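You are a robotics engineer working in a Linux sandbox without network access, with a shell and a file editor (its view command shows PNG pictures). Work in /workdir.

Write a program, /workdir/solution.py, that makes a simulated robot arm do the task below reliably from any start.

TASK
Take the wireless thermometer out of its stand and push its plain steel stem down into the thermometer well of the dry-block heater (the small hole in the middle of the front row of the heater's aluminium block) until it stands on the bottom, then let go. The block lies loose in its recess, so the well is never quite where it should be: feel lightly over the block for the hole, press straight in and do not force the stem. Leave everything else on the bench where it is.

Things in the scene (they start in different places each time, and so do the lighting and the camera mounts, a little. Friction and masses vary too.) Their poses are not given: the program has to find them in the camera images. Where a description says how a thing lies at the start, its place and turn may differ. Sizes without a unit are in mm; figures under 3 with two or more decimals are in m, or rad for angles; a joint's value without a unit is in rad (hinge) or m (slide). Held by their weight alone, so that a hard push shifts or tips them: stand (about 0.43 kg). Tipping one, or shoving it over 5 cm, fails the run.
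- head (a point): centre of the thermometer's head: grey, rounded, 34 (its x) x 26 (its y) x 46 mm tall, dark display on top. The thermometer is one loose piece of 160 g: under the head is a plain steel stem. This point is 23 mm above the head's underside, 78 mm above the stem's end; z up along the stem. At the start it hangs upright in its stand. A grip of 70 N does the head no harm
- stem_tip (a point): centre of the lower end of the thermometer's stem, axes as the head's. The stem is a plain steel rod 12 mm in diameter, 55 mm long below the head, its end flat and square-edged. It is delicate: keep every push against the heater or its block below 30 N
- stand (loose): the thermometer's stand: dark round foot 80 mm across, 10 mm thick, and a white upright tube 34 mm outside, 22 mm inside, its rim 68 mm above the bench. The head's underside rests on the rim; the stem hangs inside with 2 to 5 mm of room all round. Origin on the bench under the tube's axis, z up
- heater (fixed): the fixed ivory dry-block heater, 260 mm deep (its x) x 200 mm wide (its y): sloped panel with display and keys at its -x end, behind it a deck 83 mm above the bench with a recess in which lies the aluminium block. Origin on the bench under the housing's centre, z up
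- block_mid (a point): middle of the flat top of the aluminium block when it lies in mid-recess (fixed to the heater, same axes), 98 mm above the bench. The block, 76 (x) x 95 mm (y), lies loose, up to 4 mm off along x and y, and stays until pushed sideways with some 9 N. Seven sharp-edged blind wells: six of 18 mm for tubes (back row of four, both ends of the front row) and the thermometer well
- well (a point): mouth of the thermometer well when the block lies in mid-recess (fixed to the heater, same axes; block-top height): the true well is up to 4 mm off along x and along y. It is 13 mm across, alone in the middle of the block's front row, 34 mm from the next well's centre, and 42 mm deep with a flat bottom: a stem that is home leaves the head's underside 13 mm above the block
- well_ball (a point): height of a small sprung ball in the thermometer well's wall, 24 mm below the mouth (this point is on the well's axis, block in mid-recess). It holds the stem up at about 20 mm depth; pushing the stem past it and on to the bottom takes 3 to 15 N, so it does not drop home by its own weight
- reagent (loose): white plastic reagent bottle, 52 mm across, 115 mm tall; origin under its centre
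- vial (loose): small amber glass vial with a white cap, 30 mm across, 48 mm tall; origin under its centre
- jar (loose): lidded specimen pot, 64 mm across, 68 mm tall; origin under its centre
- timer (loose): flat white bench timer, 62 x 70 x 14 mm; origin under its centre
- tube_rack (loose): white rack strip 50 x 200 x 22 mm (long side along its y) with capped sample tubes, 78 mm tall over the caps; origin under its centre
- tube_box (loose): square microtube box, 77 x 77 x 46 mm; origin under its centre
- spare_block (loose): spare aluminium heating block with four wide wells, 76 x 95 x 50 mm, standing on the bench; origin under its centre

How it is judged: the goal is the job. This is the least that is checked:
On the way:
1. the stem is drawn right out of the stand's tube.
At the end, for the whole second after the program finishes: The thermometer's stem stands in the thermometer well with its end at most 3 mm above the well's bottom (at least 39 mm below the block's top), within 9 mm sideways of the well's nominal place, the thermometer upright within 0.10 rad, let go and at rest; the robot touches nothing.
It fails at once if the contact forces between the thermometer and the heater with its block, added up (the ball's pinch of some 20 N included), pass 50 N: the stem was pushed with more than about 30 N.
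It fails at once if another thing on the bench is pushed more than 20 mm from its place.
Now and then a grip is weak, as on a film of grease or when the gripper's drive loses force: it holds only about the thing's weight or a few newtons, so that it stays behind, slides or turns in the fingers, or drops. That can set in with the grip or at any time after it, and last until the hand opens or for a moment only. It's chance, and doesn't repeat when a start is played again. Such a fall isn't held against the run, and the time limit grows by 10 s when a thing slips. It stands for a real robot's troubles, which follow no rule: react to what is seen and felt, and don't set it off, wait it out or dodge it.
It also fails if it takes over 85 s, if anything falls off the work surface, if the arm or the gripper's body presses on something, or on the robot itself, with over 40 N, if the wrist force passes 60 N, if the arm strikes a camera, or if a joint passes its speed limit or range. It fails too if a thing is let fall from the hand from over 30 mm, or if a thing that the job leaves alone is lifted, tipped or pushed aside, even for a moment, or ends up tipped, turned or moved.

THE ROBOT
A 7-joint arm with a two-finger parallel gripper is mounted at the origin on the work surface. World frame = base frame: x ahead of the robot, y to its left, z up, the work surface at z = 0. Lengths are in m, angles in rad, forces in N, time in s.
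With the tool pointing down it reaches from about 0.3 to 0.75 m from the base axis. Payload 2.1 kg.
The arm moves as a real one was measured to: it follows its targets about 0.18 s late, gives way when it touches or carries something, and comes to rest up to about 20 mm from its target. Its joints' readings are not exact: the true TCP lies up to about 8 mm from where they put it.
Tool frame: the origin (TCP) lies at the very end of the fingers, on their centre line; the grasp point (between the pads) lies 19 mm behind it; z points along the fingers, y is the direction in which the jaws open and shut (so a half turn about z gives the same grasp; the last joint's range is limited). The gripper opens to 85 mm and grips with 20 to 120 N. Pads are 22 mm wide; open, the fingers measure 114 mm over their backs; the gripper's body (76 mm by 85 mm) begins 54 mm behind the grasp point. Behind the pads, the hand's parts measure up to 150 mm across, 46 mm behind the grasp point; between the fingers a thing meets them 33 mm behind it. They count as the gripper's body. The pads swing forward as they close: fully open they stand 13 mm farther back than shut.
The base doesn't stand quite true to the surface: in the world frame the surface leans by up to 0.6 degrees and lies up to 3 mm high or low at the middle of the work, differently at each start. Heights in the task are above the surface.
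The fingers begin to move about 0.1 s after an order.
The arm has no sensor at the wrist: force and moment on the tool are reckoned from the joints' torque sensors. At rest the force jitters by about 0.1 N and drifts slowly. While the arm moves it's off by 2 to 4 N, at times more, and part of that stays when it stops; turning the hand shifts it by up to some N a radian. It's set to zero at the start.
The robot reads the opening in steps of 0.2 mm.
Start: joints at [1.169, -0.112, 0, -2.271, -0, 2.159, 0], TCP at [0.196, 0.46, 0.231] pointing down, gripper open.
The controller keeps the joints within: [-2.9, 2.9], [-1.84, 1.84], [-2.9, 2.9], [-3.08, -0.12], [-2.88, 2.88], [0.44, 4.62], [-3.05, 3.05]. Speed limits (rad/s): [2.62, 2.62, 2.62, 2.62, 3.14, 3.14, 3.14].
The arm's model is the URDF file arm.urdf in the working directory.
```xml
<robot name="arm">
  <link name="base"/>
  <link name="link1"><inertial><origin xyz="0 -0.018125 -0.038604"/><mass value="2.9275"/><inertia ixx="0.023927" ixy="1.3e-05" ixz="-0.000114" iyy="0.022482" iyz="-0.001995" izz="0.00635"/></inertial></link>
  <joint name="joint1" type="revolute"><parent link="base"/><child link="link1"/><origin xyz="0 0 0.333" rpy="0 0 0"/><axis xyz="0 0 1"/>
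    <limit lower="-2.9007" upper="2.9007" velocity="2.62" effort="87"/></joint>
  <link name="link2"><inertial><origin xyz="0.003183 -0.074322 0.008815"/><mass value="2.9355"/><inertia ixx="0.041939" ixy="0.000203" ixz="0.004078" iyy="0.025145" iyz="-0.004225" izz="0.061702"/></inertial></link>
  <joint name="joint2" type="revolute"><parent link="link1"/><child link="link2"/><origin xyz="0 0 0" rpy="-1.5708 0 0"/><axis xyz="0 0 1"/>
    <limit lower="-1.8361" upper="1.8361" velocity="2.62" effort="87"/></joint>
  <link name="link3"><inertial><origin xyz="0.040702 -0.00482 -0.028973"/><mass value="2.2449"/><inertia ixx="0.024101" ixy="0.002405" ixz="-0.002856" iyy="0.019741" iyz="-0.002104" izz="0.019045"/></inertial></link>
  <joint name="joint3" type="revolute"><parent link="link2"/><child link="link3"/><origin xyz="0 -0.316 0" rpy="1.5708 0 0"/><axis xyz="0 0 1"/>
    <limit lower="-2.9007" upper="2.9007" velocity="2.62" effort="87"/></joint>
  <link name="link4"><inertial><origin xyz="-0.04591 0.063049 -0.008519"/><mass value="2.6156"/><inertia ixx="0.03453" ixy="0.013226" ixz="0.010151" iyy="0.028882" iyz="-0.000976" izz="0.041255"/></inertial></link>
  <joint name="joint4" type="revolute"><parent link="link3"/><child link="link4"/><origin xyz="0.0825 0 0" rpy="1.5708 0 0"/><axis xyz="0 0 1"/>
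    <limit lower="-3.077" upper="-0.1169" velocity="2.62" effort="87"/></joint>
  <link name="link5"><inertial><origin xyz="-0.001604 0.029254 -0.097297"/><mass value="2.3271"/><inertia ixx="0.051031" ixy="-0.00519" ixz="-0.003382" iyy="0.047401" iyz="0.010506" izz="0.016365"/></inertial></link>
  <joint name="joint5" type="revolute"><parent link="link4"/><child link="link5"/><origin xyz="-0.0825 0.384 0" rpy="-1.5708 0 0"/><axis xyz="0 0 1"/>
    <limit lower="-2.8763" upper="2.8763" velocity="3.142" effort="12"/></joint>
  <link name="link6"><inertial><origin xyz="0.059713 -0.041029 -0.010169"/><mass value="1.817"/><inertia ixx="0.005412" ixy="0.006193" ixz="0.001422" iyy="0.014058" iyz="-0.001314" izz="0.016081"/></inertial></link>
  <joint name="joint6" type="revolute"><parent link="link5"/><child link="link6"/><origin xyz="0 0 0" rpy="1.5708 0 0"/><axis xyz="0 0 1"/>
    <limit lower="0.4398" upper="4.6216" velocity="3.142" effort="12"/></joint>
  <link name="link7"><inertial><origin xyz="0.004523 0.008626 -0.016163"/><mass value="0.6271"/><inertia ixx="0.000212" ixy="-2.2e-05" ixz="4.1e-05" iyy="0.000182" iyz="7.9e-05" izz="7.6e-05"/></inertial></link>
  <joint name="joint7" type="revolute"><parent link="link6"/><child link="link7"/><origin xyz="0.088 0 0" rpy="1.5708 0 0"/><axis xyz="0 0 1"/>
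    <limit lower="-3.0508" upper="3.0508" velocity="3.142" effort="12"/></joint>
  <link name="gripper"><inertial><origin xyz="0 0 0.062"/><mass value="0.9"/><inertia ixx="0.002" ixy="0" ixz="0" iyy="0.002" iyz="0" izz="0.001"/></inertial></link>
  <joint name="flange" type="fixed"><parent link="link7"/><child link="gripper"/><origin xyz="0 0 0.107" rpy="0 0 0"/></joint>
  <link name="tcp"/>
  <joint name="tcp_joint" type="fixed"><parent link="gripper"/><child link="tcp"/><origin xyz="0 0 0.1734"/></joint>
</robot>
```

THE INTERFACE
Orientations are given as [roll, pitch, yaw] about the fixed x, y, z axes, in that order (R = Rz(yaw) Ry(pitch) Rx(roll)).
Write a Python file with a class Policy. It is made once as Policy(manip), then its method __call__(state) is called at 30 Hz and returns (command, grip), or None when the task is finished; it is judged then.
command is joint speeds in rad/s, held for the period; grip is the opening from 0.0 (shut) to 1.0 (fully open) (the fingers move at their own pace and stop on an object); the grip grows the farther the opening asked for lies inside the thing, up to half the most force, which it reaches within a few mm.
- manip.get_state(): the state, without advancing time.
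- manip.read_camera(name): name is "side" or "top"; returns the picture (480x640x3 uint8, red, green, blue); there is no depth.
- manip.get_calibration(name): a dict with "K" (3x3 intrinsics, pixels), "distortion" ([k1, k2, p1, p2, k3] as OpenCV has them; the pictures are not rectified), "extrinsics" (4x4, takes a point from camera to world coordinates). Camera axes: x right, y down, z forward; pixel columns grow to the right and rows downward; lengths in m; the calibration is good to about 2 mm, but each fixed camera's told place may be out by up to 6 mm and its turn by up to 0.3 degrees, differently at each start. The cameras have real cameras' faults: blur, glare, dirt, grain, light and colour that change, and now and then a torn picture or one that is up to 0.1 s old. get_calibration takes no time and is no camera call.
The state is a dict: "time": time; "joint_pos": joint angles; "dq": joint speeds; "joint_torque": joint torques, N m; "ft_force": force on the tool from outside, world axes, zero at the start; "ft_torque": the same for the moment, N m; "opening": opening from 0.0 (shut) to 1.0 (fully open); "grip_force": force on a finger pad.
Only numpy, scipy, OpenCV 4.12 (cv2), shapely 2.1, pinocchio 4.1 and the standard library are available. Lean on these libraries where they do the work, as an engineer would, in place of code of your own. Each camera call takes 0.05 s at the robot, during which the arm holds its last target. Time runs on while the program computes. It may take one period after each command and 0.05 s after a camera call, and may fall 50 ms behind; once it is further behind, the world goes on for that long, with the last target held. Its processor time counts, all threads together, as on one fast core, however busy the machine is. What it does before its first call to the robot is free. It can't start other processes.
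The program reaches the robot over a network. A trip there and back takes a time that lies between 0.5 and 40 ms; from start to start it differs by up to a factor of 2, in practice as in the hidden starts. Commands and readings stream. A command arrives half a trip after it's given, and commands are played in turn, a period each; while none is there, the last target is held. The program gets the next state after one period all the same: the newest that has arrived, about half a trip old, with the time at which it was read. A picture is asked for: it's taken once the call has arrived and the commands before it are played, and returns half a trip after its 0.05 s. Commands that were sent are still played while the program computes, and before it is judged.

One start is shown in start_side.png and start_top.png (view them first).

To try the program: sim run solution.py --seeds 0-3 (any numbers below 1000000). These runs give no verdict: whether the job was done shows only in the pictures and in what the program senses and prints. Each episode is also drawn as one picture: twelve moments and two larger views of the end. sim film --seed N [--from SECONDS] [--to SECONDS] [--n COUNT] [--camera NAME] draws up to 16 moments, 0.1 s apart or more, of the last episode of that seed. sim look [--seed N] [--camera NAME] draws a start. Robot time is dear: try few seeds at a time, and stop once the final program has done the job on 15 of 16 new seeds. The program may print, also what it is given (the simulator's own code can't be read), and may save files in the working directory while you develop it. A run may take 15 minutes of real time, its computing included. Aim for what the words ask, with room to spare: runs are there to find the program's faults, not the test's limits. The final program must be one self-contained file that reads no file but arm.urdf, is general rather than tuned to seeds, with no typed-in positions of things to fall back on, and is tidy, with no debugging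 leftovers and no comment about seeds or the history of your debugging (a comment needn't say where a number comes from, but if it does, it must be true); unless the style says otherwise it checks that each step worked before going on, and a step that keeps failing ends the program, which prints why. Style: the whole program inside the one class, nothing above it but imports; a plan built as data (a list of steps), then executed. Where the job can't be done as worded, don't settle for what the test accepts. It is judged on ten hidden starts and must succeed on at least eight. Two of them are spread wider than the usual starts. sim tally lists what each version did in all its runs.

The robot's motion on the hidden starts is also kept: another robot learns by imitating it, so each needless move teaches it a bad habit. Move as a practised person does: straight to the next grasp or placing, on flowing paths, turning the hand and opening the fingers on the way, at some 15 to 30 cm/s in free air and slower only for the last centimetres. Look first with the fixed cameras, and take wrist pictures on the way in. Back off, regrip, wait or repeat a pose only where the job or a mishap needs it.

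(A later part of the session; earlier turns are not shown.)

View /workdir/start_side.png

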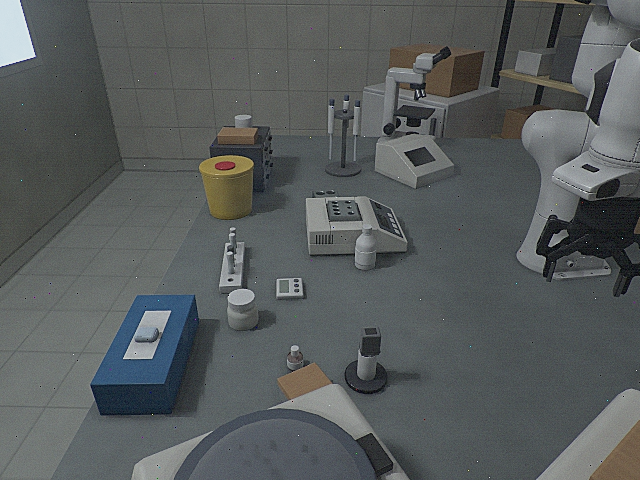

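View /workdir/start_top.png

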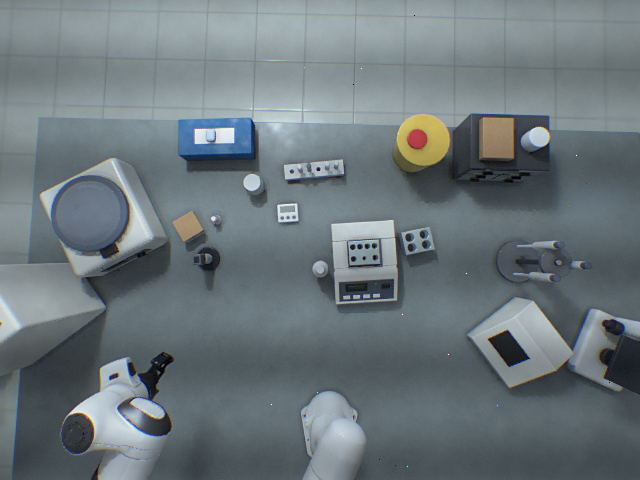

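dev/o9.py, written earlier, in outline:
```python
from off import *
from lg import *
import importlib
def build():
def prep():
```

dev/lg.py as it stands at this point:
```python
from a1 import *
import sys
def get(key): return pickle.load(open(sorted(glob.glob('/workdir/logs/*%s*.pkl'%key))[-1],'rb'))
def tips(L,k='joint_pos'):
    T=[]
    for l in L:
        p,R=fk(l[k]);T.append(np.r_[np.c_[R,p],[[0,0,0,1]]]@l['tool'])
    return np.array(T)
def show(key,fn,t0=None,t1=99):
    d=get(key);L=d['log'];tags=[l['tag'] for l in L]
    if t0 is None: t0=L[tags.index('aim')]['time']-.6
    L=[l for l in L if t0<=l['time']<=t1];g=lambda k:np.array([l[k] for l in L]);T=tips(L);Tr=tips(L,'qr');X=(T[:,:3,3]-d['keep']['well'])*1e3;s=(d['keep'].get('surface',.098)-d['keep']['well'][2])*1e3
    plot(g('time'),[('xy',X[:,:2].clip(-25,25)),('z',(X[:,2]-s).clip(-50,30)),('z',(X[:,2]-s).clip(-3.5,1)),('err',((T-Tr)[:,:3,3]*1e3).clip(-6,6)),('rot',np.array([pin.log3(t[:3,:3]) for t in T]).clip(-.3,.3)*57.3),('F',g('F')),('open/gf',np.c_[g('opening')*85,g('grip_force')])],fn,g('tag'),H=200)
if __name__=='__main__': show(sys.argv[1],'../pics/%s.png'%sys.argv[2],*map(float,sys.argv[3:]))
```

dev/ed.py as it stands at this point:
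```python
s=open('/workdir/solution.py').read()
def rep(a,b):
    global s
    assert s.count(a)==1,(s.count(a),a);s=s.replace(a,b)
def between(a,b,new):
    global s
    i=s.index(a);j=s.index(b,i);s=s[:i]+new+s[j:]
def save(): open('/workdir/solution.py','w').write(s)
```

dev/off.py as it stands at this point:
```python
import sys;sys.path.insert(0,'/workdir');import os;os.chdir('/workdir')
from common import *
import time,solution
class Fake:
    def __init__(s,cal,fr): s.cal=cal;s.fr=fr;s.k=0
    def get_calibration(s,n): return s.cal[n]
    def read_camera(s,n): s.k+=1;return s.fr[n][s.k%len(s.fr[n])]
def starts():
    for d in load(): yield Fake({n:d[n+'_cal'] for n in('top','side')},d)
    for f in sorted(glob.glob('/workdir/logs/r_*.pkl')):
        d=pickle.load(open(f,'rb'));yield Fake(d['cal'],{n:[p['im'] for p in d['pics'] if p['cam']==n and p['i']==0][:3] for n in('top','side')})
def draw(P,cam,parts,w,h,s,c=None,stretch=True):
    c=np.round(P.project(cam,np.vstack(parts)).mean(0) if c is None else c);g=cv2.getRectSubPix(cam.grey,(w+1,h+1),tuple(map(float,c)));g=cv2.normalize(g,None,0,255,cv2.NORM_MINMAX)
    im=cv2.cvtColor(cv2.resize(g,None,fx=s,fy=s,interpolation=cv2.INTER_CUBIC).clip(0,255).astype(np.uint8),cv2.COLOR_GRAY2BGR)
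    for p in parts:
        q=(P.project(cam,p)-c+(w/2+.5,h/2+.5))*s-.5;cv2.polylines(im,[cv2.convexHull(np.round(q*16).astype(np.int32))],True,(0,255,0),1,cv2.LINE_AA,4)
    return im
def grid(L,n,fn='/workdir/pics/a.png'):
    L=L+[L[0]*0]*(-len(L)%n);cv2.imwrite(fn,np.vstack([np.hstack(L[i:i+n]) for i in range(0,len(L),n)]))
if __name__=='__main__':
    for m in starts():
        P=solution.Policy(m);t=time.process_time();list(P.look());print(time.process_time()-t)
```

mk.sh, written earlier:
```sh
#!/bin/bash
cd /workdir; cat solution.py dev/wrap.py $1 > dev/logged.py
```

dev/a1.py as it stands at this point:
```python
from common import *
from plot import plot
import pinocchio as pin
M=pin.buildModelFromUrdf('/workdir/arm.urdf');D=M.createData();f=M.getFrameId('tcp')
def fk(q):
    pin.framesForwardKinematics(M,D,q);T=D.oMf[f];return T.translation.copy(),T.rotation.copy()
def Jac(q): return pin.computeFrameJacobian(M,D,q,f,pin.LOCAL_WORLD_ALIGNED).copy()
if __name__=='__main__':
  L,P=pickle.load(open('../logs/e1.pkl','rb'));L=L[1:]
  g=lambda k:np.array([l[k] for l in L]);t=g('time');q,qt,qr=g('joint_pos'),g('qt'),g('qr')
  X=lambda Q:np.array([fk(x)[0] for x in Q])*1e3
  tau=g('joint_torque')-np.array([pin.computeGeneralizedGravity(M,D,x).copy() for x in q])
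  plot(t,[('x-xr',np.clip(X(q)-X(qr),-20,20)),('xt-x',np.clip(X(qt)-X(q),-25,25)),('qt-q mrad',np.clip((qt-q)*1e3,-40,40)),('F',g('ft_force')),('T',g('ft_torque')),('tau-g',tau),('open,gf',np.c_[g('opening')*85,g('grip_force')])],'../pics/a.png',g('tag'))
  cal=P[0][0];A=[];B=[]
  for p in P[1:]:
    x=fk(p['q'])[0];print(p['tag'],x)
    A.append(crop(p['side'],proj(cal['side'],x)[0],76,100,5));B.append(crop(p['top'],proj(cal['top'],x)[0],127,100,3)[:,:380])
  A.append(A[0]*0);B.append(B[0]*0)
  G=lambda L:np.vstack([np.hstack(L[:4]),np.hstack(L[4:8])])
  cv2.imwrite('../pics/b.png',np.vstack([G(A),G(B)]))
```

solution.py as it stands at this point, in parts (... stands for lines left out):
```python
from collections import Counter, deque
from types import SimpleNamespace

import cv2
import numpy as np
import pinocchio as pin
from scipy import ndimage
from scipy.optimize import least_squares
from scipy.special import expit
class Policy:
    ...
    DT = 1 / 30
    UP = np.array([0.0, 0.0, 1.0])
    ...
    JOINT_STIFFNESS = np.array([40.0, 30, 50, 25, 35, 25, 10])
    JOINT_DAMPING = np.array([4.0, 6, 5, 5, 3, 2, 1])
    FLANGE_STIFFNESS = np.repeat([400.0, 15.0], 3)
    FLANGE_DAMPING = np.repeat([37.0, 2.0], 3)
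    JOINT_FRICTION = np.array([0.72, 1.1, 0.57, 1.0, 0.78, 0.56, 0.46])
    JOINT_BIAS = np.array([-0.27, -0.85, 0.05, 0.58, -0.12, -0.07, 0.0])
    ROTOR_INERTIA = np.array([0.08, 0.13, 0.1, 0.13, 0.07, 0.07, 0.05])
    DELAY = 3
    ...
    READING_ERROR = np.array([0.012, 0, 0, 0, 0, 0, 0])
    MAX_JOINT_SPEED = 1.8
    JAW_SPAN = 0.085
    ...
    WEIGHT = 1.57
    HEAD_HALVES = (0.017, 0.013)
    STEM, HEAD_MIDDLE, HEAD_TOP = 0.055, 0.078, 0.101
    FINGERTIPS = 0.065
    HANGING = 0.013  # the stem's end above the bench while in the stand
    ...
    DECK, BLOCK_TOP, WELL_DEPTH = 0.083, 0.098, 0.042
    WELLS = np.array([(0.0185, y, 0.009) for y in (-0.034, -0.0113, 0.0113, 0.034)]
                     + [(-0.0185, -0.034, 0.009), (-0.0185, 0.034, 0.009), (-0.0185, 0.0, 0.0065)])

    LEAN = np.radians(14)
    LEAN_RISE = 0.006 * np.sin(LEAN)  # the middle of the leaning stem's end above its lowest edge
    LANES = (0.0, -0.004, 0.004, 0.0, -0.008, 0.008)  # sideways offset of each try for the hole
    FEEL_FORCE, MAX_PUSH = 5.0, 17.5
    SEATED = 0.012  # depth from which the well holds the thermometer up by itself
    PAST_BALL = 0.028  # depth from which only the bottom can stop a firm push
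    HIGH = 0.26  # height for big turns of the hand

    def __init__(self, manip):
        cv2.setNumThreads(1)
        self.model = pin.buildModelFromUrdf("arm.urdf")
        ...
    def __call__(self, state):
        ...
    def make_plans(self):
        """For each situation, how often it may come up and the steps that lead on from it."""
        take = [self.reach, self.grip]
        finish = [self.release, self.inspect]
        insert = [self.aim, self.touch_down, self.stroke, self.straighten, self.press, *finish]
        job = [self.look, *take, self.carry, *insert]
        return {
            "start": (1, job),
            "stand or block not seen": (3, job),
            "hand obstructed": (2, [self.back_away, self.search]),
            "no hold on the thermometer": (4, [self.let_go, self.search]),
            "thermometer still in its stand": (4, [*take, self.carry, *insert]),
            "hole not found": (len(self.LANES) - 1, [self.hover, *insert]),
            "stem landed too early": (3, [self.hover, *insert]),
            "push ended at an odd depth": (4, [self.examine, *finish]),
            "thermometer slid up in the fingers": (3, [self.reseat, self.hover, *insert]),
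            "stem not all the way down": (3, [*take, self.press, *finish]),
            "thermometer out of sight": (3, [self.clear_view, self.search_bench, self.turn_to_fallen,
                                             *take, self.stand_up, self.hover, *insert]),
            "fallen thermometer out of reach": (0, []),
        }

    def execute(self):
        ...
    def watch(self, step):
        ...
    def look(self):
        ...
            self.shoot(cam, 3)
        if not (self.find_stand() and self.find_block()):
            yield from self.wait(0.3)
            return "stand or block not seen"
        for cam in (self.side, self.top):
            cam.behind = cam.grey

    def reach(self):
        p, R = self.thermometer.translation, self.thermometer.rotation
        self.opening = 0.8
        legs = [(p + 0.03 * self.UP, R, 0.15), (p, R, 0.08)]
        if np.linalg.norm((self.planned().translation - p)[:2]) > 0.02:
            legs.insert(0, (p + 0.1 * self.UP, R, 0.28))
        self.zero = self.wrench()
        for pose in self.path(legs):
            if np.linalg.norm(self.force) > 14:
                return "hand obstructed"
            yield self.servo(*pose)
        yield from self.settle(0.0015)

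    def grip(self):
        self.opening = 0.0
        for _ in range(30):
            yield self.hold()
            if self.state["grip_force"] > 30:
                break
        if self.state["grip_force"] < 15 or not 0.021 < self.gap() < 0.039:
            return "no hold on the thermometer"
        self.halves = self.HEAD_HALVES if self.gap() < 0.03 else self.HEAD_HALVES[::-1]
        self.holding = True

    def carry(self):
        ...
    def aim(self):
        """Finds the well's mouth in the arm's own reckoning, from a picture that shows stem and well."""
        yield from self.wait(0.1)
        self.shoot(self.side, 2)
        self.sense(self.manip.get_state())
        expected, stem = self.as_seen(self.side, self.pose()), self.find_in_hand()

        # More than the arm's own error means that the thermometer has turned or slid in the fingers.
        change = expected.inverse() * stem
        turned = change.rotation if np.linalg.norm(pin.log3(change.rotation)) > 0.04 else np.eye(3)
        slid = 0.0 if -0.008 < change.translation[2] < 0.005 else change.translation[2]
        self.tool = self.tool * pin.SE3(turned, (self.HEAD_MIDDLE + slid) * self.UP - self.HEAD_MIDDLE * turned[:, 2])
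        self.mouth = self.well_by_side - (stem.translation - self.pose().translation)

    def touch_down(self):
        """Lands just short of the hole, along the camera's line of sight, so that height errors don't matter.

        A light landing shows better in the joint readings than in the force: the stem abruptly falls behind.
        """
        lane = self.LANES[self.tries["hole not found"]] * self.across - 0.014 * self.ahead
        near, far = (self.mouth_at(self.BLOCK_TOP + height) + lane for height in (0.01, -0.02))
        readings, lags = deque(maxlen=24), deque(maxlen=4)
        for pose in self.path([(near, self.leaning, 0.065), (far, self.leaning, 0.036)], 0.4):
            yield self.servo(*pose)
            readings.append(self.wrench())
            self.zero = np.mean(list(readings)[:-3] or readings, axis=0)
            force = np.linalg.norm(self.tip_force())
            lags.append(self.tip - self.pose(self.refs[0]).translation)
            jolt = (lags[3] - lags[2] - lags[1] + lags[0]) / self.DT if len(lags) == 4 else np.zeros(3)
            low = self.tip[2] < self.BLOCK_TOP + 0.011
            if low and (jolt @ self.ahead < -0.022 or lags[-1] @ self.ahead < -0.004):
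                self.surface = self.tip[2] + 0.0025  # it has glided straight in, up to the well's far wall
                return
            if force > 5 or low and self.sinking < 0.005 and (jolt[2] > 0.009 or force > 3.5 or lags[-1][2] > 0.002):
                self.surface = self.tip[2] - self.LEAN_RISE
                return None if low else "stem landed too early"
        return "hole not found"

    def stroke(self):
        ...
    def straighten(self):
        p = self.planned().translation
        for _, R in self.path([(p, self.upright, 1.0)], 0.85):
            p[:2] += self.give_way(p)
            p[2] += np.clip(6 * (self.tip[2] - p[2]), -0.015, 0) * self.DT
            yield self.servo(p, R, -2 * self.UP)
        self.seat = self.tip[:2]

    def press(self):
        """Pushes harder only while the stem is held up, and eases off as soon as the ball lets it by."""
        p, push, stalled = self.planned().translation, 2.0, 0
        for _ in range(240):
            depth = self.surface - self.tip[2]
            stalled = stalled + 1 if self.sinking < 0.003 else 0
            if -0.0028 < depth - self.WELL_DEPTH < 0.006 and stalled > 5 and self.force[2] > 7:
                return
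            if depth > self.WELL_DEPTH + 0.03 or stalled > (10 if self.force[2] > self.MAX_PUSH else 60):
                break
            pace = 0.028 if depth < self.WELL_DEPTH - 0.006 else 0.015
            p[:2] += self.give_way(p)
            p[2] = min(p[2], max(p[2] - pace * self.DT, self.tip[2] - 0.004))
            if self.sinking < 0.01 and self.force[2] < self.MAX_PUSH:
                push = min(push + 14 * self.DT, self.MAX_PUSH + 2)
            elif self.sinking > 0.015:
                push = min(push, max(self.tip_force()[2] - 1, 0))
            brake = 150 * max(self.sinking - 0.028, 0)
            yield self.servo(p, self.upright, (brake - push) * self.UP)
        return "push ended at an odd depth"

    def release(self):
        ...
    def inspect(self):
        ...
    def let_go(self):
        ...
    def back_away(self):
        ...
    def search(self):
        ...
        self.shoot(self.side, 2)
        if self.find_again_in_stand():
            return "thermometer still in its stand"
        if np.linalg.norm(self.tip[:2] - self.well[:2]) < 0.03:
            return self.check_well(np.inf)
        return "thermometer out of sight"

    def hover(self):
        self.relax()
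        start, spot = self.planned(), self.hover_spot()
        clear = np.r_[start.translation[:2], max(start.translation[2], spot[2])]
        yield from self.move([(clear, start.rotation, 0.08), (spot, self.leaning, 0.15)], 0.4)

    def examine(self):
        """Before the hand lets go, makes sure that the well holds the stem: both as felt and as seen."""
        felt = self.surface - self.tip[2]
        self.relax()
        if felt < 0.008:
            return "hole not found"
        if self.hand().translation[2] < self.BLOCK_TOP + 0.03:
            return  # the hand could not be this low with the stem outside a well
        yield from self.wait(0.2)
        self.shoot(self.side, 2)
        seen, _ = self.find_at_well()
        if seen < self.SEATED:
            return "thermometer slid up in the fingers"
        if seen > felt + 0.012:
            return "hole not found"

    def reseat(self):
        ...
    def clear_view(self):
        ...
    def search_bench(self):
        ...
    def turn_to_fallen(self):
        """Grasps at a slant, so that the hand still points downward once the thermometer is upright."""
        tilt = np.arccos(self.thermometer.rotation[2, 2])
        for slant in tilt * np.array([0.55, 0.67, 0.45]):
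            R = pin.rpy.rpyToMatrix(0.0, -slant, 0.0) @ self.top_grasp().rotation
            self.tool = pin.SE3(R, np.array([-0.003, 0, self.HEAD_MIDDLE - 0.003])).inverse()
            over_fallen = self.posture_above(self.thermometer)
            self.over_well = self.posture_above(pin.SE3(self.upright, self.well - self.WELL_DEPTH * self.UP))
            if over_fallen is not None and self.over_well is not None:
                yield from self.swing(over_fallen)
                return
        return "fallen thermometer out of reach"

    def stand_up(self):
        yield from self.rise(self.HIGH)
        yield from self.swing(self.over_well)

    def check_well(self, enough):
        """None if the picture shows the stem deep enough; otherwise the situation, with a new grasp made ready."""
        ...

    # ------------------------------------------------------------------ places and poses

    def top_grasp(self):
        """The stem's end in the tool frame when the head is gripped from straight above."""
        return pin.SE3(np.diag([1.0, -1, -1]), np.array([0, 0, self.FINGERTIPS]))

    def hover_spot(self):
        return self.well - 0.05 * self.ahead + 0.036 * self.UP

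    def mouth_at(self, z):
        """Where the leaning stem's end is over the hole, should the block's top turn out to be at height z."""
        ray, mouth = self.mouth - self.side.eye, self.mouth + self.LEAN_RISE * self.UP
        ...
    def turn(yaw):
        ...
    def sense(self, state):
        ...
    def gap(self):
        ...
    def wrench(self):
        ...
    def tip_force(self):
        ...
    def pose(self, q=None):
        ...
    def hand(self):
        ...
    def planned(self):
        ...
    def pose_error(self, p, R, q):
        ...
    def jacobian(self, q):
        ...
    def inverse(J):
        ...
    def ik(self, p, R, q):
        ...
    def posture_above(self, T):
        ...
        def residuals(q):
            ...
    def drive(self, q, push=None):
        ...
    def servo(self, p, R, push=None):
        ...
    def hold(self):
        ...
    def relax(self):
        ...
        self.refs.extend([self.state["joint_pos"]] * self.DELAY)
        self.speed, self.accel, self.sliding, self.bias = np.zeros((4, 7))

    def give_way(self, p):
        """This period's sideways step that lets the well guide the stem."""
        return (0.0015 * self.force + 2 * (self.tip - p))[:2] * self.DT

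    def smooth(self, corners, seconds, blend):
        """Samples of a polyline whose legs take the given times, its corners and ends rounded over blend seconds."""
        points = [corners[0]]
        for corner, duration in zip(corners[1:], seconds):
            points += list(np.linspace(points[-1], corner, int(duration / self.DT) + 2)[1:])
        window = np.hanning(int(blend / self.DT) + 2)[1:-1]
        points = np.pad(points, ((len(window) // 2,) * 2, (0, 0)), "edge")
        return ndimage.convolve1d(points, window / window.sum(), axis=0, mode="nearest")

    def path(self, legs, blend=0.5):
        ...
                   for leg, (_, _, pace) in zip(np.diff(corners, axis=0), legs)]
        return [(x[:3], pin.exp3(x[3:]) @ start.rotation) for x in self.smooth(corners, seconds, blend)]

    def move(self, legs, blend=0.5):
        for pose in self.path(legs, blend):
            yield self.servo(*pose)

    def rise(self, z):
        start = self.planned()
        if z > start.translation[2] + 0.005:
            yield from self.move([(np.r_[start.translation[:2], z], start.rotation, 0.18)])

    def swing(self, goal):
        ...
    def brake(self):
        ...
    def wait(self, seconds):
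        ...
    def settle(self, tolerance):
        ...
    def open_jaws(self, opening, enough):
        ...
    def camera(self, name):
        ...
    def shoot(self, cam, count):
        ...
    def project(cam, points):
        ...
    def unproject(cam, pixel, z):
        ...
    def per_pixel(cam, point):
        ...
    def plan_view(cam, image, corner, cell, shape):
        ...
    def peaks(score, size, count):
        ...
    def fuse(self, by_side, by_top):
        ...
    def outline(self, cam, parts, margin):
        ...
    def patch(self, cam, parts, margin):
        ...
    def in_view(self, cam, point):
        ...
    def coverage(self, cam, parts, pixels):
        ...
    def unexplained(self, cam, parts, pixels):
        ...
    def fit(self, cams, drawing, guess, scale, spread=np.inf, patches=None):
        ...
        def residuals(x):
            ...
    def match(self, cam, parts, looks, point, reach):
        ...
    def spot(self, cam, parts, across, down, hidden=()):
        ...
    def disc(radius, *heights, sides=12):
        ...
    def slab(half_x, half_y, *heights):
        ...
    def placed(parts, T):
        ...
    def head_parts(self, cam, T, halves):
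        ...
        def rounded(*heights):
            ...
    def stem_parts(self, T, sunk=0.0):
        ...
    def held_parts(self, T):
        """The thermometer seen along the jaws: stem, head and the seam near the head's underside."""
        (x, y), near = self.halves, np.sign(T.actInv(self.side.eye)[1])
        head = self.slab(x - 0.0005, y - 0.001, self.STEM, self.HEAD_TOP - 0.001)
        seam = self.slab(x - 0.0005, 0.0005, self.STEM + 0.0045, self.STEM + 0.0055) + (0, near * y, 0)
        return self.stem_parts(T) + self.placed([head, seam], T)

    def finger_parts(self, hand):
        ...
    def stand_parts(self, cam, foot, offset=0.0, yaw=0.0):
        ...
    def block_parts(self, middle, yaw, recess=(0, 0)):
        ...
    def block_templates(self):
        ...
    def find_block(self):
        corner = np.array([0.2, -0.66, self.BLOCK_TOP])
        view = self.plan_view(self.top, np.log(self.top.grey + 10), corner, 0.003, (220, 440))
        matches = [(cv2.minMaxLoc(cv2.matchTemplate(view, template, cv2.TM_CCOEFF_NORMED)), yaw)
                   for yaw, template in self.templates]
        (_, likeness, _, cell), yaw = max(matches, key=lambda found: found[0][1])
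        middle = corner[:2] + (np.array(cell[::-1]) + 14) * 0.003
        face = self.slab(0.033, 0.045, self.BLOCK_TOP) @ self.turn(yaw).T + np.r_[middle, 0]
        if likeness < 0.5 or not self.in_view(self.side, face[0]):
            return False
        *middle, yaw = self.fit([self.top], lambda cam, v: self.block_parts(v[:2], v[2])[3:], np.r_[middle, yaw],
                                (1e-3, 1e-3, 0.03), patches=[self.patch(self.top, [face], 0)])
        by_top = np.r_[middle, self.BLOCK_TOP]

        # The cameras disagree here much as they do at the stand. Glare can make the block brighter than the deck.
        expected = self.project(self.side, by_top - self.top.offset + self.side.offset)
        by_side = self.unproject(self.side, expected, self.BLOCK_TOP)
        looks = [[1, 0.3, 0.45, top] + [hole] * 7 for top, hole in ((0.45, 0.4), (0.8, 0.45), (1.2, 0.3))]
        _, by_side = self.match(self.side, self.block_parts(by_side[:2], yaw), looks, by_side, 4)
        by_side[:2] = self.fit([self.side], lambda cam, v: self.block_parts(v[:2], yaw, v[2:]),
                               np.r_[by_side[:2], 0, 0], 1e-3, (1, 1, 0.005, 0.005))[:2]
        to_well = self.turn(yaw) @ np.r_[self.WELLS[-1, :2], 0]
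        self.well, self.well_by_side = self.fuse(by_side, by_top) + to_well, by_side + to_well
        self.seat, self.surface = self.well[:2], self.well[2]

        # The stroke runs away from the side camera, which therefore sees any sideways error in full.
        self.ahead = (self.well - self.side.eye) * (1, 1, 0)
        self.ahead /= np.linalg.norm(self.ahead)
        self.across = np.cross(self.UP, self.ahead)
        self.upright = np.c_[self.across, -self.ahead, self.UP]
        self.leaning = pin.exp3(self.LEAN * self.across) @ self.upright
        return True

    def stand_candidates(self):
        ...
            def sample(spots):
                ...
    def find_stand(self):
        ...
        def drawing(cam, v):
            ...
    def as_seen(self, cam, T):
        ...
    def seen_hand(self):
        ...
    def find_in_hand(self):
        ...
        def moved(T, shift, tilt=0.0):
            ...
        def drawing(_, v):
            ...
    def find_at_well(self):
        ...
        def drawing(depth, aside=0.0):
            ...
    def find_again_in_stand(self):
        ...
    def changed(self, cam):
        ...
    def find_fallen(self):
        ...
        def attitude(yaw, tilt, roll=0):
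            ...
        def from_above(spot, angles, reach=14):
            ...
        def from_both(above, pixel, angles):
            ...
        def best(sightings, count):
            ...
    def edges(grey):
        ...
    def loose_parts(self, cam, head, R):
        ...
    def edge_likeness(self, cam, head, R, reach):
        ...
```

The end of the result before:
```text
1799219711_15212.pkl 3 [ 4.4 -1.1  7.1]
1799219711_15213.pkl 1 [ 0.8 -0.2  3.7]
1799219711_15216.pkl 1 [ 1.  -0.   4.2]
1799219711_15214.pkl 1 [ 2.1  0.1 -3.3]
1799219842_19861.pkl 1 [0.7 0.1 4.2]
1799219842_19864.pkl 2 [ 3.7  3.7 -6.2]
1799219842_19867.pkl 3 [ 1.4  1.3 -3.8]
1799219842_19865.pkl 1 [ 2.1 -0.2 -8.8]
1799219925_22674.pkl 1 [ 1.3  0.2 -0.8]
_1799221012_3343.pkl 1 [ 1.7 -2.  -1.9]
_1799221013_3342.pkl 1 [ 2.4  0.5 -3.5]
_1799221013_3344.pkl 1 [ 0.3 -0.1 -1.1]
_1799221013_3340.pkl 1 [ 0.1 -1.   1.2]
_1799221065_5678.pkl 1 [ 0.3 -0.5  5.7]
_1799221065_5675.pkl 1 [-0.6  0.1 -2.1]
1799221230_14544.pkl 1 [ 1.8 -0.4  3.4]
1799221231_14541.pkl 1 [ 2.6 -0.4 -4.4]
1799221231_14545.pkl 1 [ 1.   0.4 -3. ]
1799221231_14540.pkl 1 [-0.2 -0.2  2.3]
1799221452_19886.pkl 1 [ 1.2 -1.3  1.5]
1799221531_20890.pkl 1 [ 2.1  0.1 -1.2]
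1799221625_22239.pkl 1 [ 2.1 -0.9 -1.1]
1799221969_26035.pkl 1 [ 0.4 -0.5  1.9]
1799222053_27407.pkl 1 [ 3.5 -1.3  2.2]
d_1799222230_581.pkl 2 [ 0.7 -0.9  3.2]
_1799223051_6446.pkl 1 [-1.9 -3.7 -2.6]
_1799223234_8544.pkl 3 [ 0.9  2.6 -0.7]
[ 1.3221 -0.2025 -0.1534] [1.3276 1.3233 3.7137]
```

```bash
cd /workdir/dev; cat > o10.py <<'EOF'
from o9 import *
out=prep()
def variant(strips,tiltprior,fromzero,ret_cost=False):
    def fn(self):
        cam, hand = self.side, self.seen_hand()
        stem = hand * self.tool
        head = stem.act(self.HEAD_MIDDLE * self.UP)
        per_pixel = self.per_pixel(cam, head)
        def moved(T, shift, tilt=0.0):
            R = pin.exp3(tilt * stem.rotation[:, 1])
            return pin.SE3(R, head - R @ head + per_pixel @ shift) * T
        def held(T):
            P=self.held_parts(T)
            if strips==1: P.insert(1,self.placed([self.slab(.003,.001,0.0005,self.STEM)+(.003,0,0)],T)[0])
            if strips==2: P[1:2]=self.placed([self.slab(.0015,.001,0.0005,self.STEM)+(x,0,0) for x in(-.0015,.0015,.0045)],T)
            return P
        def drawing(_, v):
            return held(moved(stem, v[2:4], v[4])) + self.finger_parts(moved(hand, v[:2]))
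        fingers = self.finger_parts(hand)
        tilts = np.radians([0] if fromzero else [0, -4, 4, -9, 9, -15, 15, -22, 22, -30, 30])
        found = [self.spot(cam, held(moved(stem, (0, 0), tilt)), range(-6, 7), range(-9, 13), fingers) for tilt in tilts]
        best = np.argmax([s.gain * (1 - 0.3 * abs(tilt)) for s, tilt in zip(found, tilts)])
        guess = np.r_[0, 0, found[best].shift, tilts[best]]
        self.ratio=found[best].gain/found[0].gain
        v = self.fit([cam], drawing, guess, (0.5, 0.5, 0.5, 0.5, 0.02), (5, 5, 5, 5, tiltprior),[self.patch(cam, drawing(cam, guess)[:-1], 2)])
        return moved(stem, v[2:4], v[4])
    return fn
ok=np.array([n==1 and '6446' not in f for f,n,_,_ in out])
for strips in(0,1,2):
    for tp,fz in((.02,0),(.1,0),(.02,1),(.004,1)):
        E=evaluate(out,variant(strips,tp,fz));print(strips,tp,fz,E[ok].mean(0).round(2),E[ok].std(0).round(2),E[ok,0].min().round(1),E[ok,0].max().round(1),'others',E[~ok,0].round(1),E[~ok,1].round(1))
        if tp==.1: print(np.round([P.ratio for _,_,P,_ in out],2))
EOF
OMP_NUM_THREADS=1 python3 o10.py
```

```text
0 0.02 0 [ 1.26 -0.35 -0.05] [1.02 0.62 3.47] -0.6 3.5 others [ 4.4  3.7  1.4  0.7 -1.9  0.9] [-1.1  3.7  1.3 -0.9 -3.7  2.6]
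0 0.1 0 [ 1.31 -0.38 -0.04] [1.05 0.76 3.46] -0.7 4.0 others [ 4.4  3.8  1.3  0.8 -2.1  0.8] [-1.1  3.4  1.5 -1.  -3.4  2.8]
[1.   1.   1.   1.   1.   1.1  1.   1.   1.   1.03 1.   1.   1.   1.   1.   1.   1.   1.   1.   1.   1.   1.   1.   1.   1.   1.1  1.  ]
0 0.02 1 [ 1.22 -0.31 -0.06] [1.01 0.53 3.47] -0.6 3.5 others [ 4.4  3.9  1.4  0.7 -2.3  0.9] [-1.1  3.   1.3 -0.9 -3.1  2.6]
0 0.004 1 [ 0.95 -0.07 -0.02] [1.04 0.15 3.44] -0.6 2.9 others [ 4.   4.4  2.1  0.1 -3.3  2.2] [-0.5  0.7  0.4 -0.2 -0.2  0.4]
1 0.02 0 [0.24 0.26 0.03] [1.15 0.57 3.43] -1.7 2.2 others [ 1.2 -0.1  0.9 -0.  -2.7  0.9] [ 0.7  4.4  1.6 -0.4 -3.3  2.7]
1 0.1 0 [0.21 0.31 0.03] [1.22 0.79 3.42] -1.9 2.4 others [ 1.  -0.3  0.7  0.1 -3.   0.7] [ 0.9  4.7  1.9 -0.6 -2.9  3. ]
[1.   1.   1.   1.   1.   1.12 1.   1.   1.   1.   1.   1.   1.   1.   1.   1.   1.   1.   1.   1.   1.   1.   1.   1.   1.   1.02 1.  ]
1 0.02 1 [0.24 0.26 0.03] [1.15 0.57 3.43] -1.7 2.2 others [ 1.2 -0.1  0.9 -0.  -3.2  0.9] [ 0.7  4.5  1.6 -0.4 -2.6  2.7]
1 0.004 1 [0.42 0.01 0.05] [1.14 0.03 3.43] -1.2 2.4 others [ 2.9  3.7  1.6 -0.3 -4.   2.4] [-0.   0.2  0.7 -0.  -1.2  0.1]
2 0.02 0 [0.18 0.23 0.01] [1.35 0.89 3.47] -1.7 3.3 others [ 2.   0.2  1.1 -0.  -3.3  2.1] [ 0.3  4.4  1.5 -0.4 -2.1  3.6]
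2 0.1 0 [0.15 0.29 0.01] [1.4  1.01 3.47] -1.7 3.5 others [ 1.9 -0.2  0.9  0.1 -3.2  2.3] [ 0.4  5.   1.7 -0.6 -2.3  3.2]
[1.   1.   1.   1.   1.   1.14 1.   1.   1.   1.   1.   1.   1.   1.   1.   1.   1.03 1.   1.   1.   1.   1.   1.   1.   1.   1.   1.04]
2 0.02 1 [0.15 0.28 0.05] [1.31 0.78 3.43] -1.7 3.3 others [ 2.   0.2  1.1 -0.  -3.3  1.5] [ 0.3  4.5  1.5 -0.4 -2.1  1.1]
2 0.004 1 [0.34 0.06 0.07] [1.22 0.19 3.43] -1.3 3.1 others [ 2.4  3.2  1.9 -0.3 -4.   2. ] [ 0.   0.4  0.6 -0.  -0.7  0.1]
```

```bash
cd /workdir/dev; cat > m1.py <<'EOF'
from lg import *
def mom(key):
    d=get(key);L=d['log'];tg=np.array([l['tag'] for l in L]);g=lambda k:np.array([l[k] for l in L])
    i=np.nonzero(tg=='release')[0][0];j=max(k for k in range(i) if tg[k]=='stroke' and tg[k-1]!='stroke')
    W=np.c_[g('ft_force'),g('ft_torque')];Z=W[j-24:j-4].mean(0);W=W-Z;T=tips(L);M=[]
    for l,w,t in zip(L,W,T):
        pin.framesForwardKinematics(model,data,l['joint_pos']);o=data.oMi[7].translation
        M.append(w[3:]+np.cross(o-t[:3,3],w[:3]))
    M=np.array(M);s=slice(j-10,i+30)
    return g('time')[s],W[s,:3],M[s],(T[s,2,3]-T[j,2,3])*1e3,tg[s],W[s,3:]
rows=[]
import a1
model=pin.buildModelFromUrdf('/workdir/arm.urdf');data=model.createData()
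for k in sys.argv[1:]:
    t,F,M,z,tg,W=mom(k);n=min(len(t),190);pad=lambda a:np.r_[a[:n],np.repeat(a[n-1:n],190-n,0)]
    rows+=[(k[-5:]+' F',pad(F)),('Mtip',pad(M[:,:2]))]
plot(np.arange(190)/30,rows,'../pics/a.png',None,H=140)
EOF
grep -n "def plot" -A14 plot.py a1.py | head -40; OMP_NUM_THREADS=1 python3 m1.py 1799223051 1799223234 1799222053 1799221969 1799221231_14541
```

View /workdir/pics/a.png

```text
plot.py:3:def plot(t,panels,fn,tags=None,W=1500,H=230):
plot.py-4-    out=[]
plot.py-5-    for name,Y in panels:
plot.py-6-        Y=np.asarray(Y,float).reshape(len(t),-1);im=np.full((H,W,3),255,np.uint8);lo,hi=np.nanmin(Y),np.nanmax(Y)+1e-9
plot.py-7-        X=lambda x:50+(x-t[0])/(t[-1]-t[0])*(W-60);Yp=lambda y:H-15-(y-lo)/(hi-lo)*(H-30)
plot.py-8-        st=10**np.floor(np.log10((hi-lo)/2.5));st*=2 if (hi-lo)/st>12 else 1
plot.py-9-        for y in np.arange(np.ceil(lo/st)*st,hi,st):
plot.py-10-            cv2.line(im,(50,int(Yp(y))),(W,int(Yp(y))),(225,)*3);cv2.putText(im,'%.4g'%round(y,6),(2,int(Yp(y))+4),0,.38,(0,0,0))
plot.py-11-        for x in np.arange(np.ceil(t[0]),t[-1]):
plot.py-12-            cv2.line(im,(int(X(x)),0),(int(X(x)),H),(235,)*3);cv2.putText(im,'%d'%x,(int(X(x)),H-2),0,.35,(0,0,0))
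plot.py-13-        if tags is not None:
plot.py-14-            for i in range(1,len(t)):
plot.py-15-                if tags[i]!=tags[i-1]: cv2.line(im,(int(X(t[i])),0),(int(X(t[i])),H),(150,)*3);cv2.putText(im,tags[i][:9],(int(X(t[i])),24),0,.4,(90,90,90))
plot.py-16-        for k in range(Y.shape[1]): cv2.polylines(im,[np.c_[X(t)*16,Yp(Y[:,k])*16].astype(np.int32)],False,COL[k%7],1,cv2.LINE_AA,4)
plot.py-17-        cv2.putText(im,name,(60,12),0,.45,(0,0,0));out.append(im)
```

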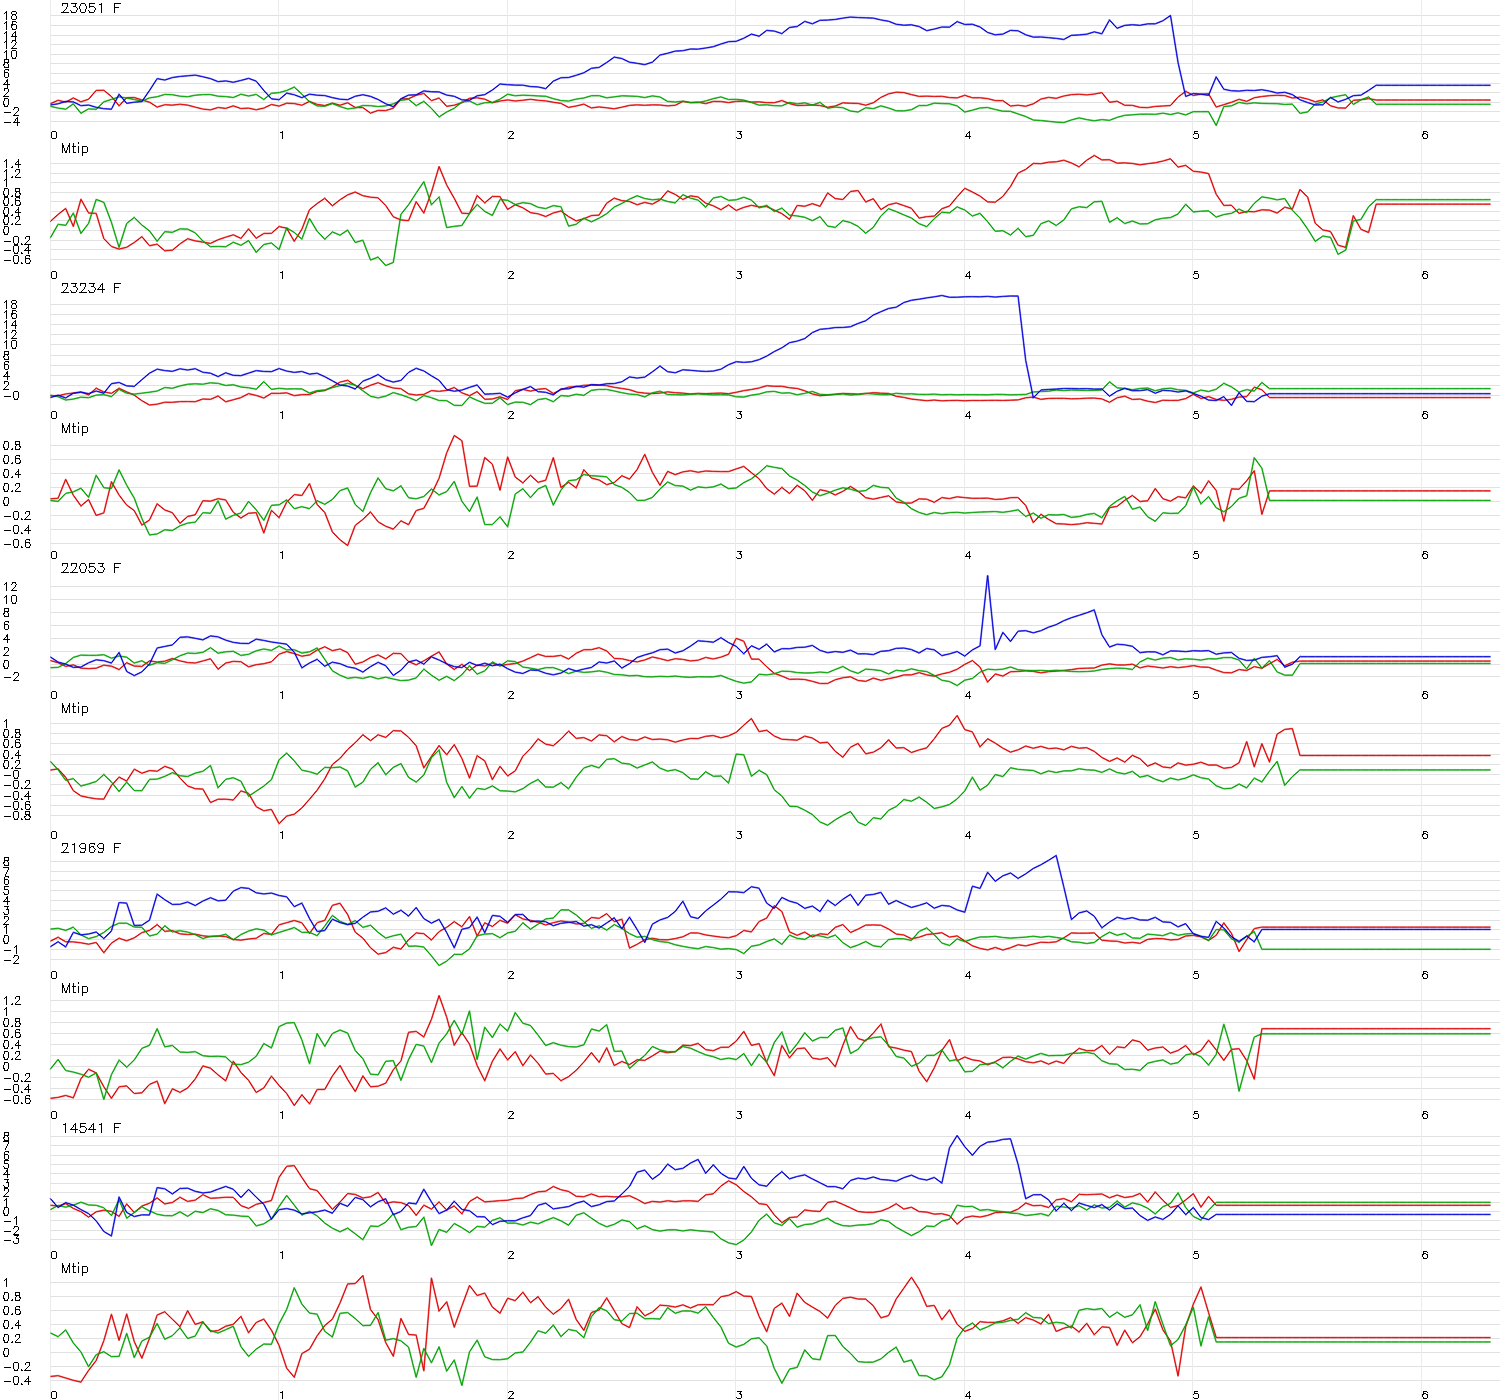

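```bash
cd /workdir/dev && python3 - <<'EOF'
from ed import *
import ed
rep('''        """The thermometer seen along the jaws: stem, head and the seam near the head's underside."""
''','''        """The thermometer seen along the jaws: stem, its two sides lit unequally, head and the head's seam."""
''')
rep('''        return self.stem_parts(T) + self.placed([head, seam], T)
''','''        flank = self.slab(0.003, 0.001, 0.0005, self.STEM) + (0.003, 0, 0)
        rod, *details = self.stem_parts(T)
        return [rod, *self.placed([flank], T), *details, *self.placed([head, seam], T)]
''')
rep("-0.008 < change.translation[2] < 0.005","-0.01 < change.translation[2] < 0.008")
rep("""                self.surface = self.tip[2] - self.LEAN_RISE
                return None if low else "stem landed too early"
""","""                self.surface = self.tip[2] - self.LEAN_RISE
                return None if low else "thermometer slid down in the fingers"
""")
rep('''"stem landed too early": (3, [self.hover, *insert]),''','''"thermometer slid down in the fingers": (3, [self.allow_for_slide, self.hover, *insert]),''')
rep('''    def examine(self):''','''    def allow_for_slide(self):
        self.tool = self.tool * pin.SE3(np.eye(3), (self.BLOCK_TOP - self.surface) * self.UP)
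        self.relax()
        yield self.hold()

    def examine(self):''')
rep('''    def hover(self):
        self.relax()
''','''    def hover(self):
        self.relax()
        self.opening = 0.0
''')
rep("self.gap() < 0.03 else","self.gap() < 0.028 else")
rep("    FEEL_FORCE, MAX_PUSH = 5.0, 17.5\n","    FEEL_FORCE, MAX_PUSH, EASY_GRIP = 5.0, 17.5, 20.0\n")
rep('''            p[2] += np.clip(6 * (self.tip[2] - p[2]), -0.015, 0) * self.DT
''','''            p[2] += np.clip(6 * (self.tip[2] - p[2]), -0.015, 0) * self.DT
            self.ease_grip()
''')
rep('''            brake = 150''','''            self.ease_grip()
            brake = 150''')
rep('''    def smooth(self, corners''','''    def ease_grip(self):
        """This period's step toward a squeeze light enough for the well to line the thermometer up."""
        excess = self.state["grip_force"] - self.EASY_GRIP
        self.opening = max((self.opening or self.state["opening"]) + 1.2e-5 * excess, 1e-3)

    def smooth(self, corners''')
between("    def reach(self)","    def grip(self)",'''    def reach(self):
        p, R = self.thermometer.translation, self.thermometer.rotation
        legs = [(p + 0.03 * self.UP, R, 0.15), (p, R, 0.08)]
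        if np.linalg.norm((self.planned().translation - p)[:2]) > 0.02:
            legs.insert(0, (p + 0.1 * self.UP, R, 0.28))
        return self.approach(legs, 14)

''')
rep('''    def stand_up(self)''','''    def reach_fallen(self):
        """Comes down slowly, since the thermometer may lie close to other things."""
        p, R = self.thermometer.translation, self.thermometer.rotation
        return self.approach([(np.r_[p[:2], max(p[2] + 0.03, 0.12)], R, 0.2), (p, R, 0.06)], 7)

    def stand_up(self)''')
rep('''    def rise(self, z)''','''    def approach(self, legs, most_force):
        """Takes the open hand to a grasp. A touch just short of it ends the move; an earlier one spoils it."""
        self.opening, self.zero = 0.8, self.wrench()
        for pose in self.path(legs):
            yield self.servo(*pose)
            if np.linalg.norm(self.force) > most_force:
                self.relax()
                return "hand obstructed" if np.linalg.norm(self.tip - legs[-1][0]) > 0.008 else None
        yield from self.settle(0.0015)

    def rise(self, z)''')
rep('''self.turn_to_fallen,
                                             *take, self.stand_up''','''self.turn_to_fallen,
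                                             self.reach_fallen, self.grip, self.stand_up''')
rep("for slant in tilt * np.array([0.55, 0.67, 0.45]):","for slant in tilt * np.roll([0.7, 0.58, 0.46, 0.82], self.tries[\"hand obstructed\"]):")
save()
EOF
cat > o11.py <<'EOF'
from off import *
from lg import *
for key in('1799223051','1799222291','1799222201','1799222114'):
    d=get(key);L=d['log'];fr={n:[p['im'] for p in d['pics'] if p['cam']==n and p['i']==0][:3] for n in('top','side')};m=Fake(d['cal'],fr);P=solution.Policy(m);P.sense(L[0]);list(P.look())
    for sl in(.46,.58,.7,.82):
        R = pin.rpy.rpyToMatrix(0.0, -sl*np.pi/2, 0.0) @ P.top_grasp().rotation;P.tool = pin.SE3(R, np.array([-0.003, 0, P.HEAD_MIDDLE - 0.003])).inverse()
        q=P.posture_above(pin.SE3(P.upright, P.well - P.WELL_DEPTH * P.UP));ok=''
        for h in((.55,.2,.015),(.62,-.1,.11)):
            for yaw in np.radians(np.arange(0,360,30)):
                R=pin.rpy.rpyToMatrix(0.,np.pi/2,yaw);ok+='.' if P.posture_above(pin.SE3(R,np.array(h)-.078*R[:,2])) is None else 'y'
            ok+=' '
        print(P.well.round(2),sl,None if q is None else q.round(2),ok)
EOF
OMP_NUM_THREADS=1 python3 o11.py
```

```text
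[ 0.54 -0.2   0.1 ] 0.46 [-0.38 -0.35  0.   -2.51  0.7   2.77 -0.94] ..yyyyy.yyyy ..yyyyyyyy.. 
[ 0.54 -0.2   0.1 ] 0.58 [-0.78 -0.09  0.03 -2.3  -1.84  3.72  1.38] yyyyyy..yyyy .yyyyyyyyyy. 
[ 0.54 -0.2   0.1 ] 0.7 [-0.82 -0.09  0.03 -2.57 -1.21  3.86  0.7 ] yyyyyyyyyyyy yyyyyyyyyyyy 
[ 0.54 -0.2   0.1 ] 0.82 [-1.05  0.03  0.3  -2.68 -0.87  4.12  0.34] yyyyyyyyyyyy yyyyyyyyyyyy 
[ 0.61 -0.26  0.1 ] 0.46 [-0.47 -0.05  0.02 -2.19  0.76  2.69 -1.06] ..yyyyy.yyyy ..yyyyyyyy.. 
[ 0.61 -0.26  0.1 ] 0.58 [-0.79  0.23  0.07 -1.85 -2.03  3.77  1.59] yyyyyy..yyyy .yyyyyyyyyy. 
[ 0.61 -0.26  0.1 ] 0.7 [-0.84  0.2   0.07 -2.15 -1.4   3.84  0.89] yyyyyyyyyyyy yyyyyyyyyyyy 
[ 0.61 -0.26  0.1 ] 0.82 [-0.83  0.27  0.07 -2.29 -1.03  4.05  0.5 ] yyyyyyyyyyyy yyyyyyyyyyyy 
[ 0.61 -0.11  0.1 ] 0.46 None ..yyyyy.yyyy ..yyyyyyyy.. 
[ 0.61 -0.11  0.1 ] 0.58 None yyyyyy..yyyy .yyyyyyyyyy. 
[ 0.61 -0.11  0.1 ] 0.7 [-0.46 -0.06  0.03 -2.56 -0.8   3.71  0.5 ] yyyyyyyyyyyy yyyyyyyyyyyy 
[ 0.61 -0.11  0.1 ] 0.82 [-0.7   0.07  0.33 -2.64 -0.48  4.02  0.19] yyyyyyyyyyyy yyyyyyyyyyyy 
[0.49 0.01 0.1 ] 0.46 None ..yyyyy.yyyy ..yyyyyyyy.. 
[0.49 0.01 0.1 ] 0.58 None yyyyyy..yyyy .yyyyyyyyyy. 
[0.49 0.01 0.1 ] 0.7 None yyyyyyyyyyyy yyyyyyyyyyyy 
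[0.49 0.01 0.1 ] 0.82 None yyyyyyyyyyyy yyyyyyyyyyyy
```

```bash
cd /workdir/dev && cat > o11.py <<'EOF'
from off import *
from lg import *
d=get('1799223051');L=d['log'];fr={n:[p['im'] for p in d['pics'] if p['cam']==n and p['i']==0][:3] for n in('top','side')};m=Fake(d['cal'],fr);P=solution.Policy(m);P.sense(L[0]);list(P.look())
W=[]
for f in glob.glob('/workdir/logs/[rd]_*.pkl'):
    k=pickle.load(open(f,'rb'))['keep']
    if 'well' in k: W.append(k['well'])
W=np.array(W);print(W.min(0),W.max(0))
for w in((.45,.03),(.49,.01),(.45,-.1),(.45,-.25),(.55,0),(.62,-.05),(.65,-.25)):
    w=np.r_[w,.098];a=(w-P.side.eye)*(1,1,0);a/=np.linalg.norm(a);up=np.c_[np.cross(P.UP,a),-a,P.UP];row=''
    for sl in(.46,.58,.7):
        R = pin.rpy.rpyToMatrix(0.0, -sl*np.pi/2, 0.0) @ P.top_grasp().rotation;P.tool = pin.SE3(R, np.array([-0.003, 0, P.HEAD_MIDDLE - 0.003])).inverse()
        for yaw in(-.6,-.3,0,.3,.6):
            q=P.posture_above(pin.SE3(P.turn(yaw)@up, w - P.WELL_DEPTH * P.UP))
            if q is None: row+='  .  ';continue
            lo=1
            if sl==.7:
              for y2 in(0,1.5,3,4.5):
                R=pin.rpy.rpyToMatrix(0.,np.pi/2,float(y2));q0=P.posture_above(pin.SE3(R,np.array((.55,.2,.015))-.078*R[:,2]))
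                lo=min(lo,min(P.pose(x).translation[2] for x in np.linspace(q0,q,20)),min(P.pose(x).translation[2] for x in np.linspace(q0,P.home,20)))
            row+='%4.2f '%lo
        row+='| '
    print(w,row)
EOF
OMP_NUM_THREADS=1 python3 o11.py
```

```text
[ 0.4067 -0.261   0.0954] [0.6639 0.0133 0.0988]
[0.45  0.03  0.098] 1.00 1.00   .    .    .  | 1.00 1.00   .    .  1.00 | 0.19 0.19 0.19   .  0.19 | 
[0.49  0.01  0.098] 1.00 1.00   .    .  1.00 | 1.00 1.00   .    .  1.00 | 0.19 0.19   .  0.19 0.19 | 
[ 0.45  -0.1    0.098] 1.00   .    .  1.00 1.00 | 1.00   .    .  1.00 1.00 | 0.19 0.19   .  0.19 0.19 | 
[ 0.45  -0.25   0.098]   .    .  1.00 1.00 1.00 |   .    .  1.00 1.00 1.00 | 0.19   .  0.19 0.19 0.18 | 
[0.55  0.    0.098] 1.00   .    .    .  1.00 | 1.00 1.00 1.00   .  1.00 | 0.19 0.19 0.19 0.19 0.19 | 
[ 0.62  -0.05   0.098] 1.00   .    .  1.00 1.00 | 1.00   .    .  1.00 1.00 | 0.19 0.19 0.18 0.19 0.19 | 
[ 0.65  -0.25   0.098]   .    .  1.00 1.00 1.00 |   .    .  1.00 1.00 1.00 | 0.18 0.18 0.19 0.19 0.19 |
```

```bash
cd /workdir/dev && python3 - <<'EOF'
from ed import *
rep('''        self.upright = np.c_[self.across, -self.ahead, self.UP]
        self.leaning = pin.exp3(self.LEAN * self.across) @ self.upright
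''','''        self.face_camera(0.0)
''')
rep('''    def hover_spot(self)''','''    def face_camera(self, yaw):
        """Sets the thermometer's two attitudes at the well, with the jaws at yaw to the side camera's view."""
        self.upright = self.turn(yaw) @ np.c_[self.across, -self.ahead, self.UP]
        self.leaning = pin.exp3(self.LEAN * self.across) @ self.upright

    def hover_spot(self)''')
between("        tilt = np.arccos(self.thermometer","        return \"fallen thermometer out of reach\"",'''        slants = np.arccos(self.thermometer.rotation[2, 2]) * np.roll([0.7, 0.58, 0.82], self.tries["hand obstructed"])
        for slant, yaw in product(slants, (0.0, -0.6, 0.6)):
            R = pin.rpy.rpyToMatrix(0.0, -slant, 0.0) @ self.top_grasp().rotation
            self.tool = pin.SE3(R, np.array([-0.003, 0, self.HEAD_MIDDLE - 0.003])).inverse()
            self.face_camera(yaw)
            over_fallen = self.posture_above(self.thermometer)
            self.over_well = self.posture_above(pin.SE3(self.upright, self.well - self.WELL_DEPTH * self.UP))
            if over_fallen is not None and self.over_well is not None:
                yield from self.swing(over_fallen)
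                return
''')
rep("from types import","from itertools import product\nfrom types import")
save()
EOF
cd ..; dev/mk.sh dev/fault.py
echo '{"step":"carry","after":1.45,"dur":0.45,"extra":3.0}' > dev/fault.json;  sim run dev/logged.py --seeds 32
echo '{"step":"carry","after":1.0,"dur":30,"extra":0.0,"force":1.3}' > dev/fault.json;  sim run dev/logged.py --seeds 38
```

```text
seed 32: ran (50.01 s, 7.29 s of it while the program computed)
  peaks (forces smoothed over 0.04 s; joint_speed as a share of its limit): {'wrist_N': 15.58, 'joint_speed': 0.35}
  printed:
    6.0 s, carry: no hold on the thermometer
    6.9 s, search: thermometer out of sight
    19.7 s, grip: no hold on the thermometer
    21.5 s, search: thermometer out of sight
    32.9 s, grip: no hold on the thermometer
    34.7 s, search: thermometer out of sight
    46.6 s, grip: no hold on the thermometer
    48.4 s, search: thermometer out of sight
    Giving up: thermometer out of sight.
    log /workdir/logs/r_1799223748_10639.pkl
seed 32 drawn, picture: /workdir/pics/film_80_32.png
1 run
seed 38: ran (55.29 s, 5.04 s of it while the program computed)
  peaks (forces smoothed over 0.04 s; joint_speed as a share of its limit): {'wrist_N': 19.86, 'joint_speed': 0.55}
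  printed:
    12.9 s, press: push ended at an odd depth
    14.3 s, inspect: thermometer out of sight
    26.8 s, reach_fallen: hand obstructed
    27.9 s, search: thermometer out of sight
    The thermometer stands in its well.
    log /workdir/logs/r_1799223826_12715.pkl
seed 38 drawn, picture: /workdir/pics/film_81_38.png
1 run
```

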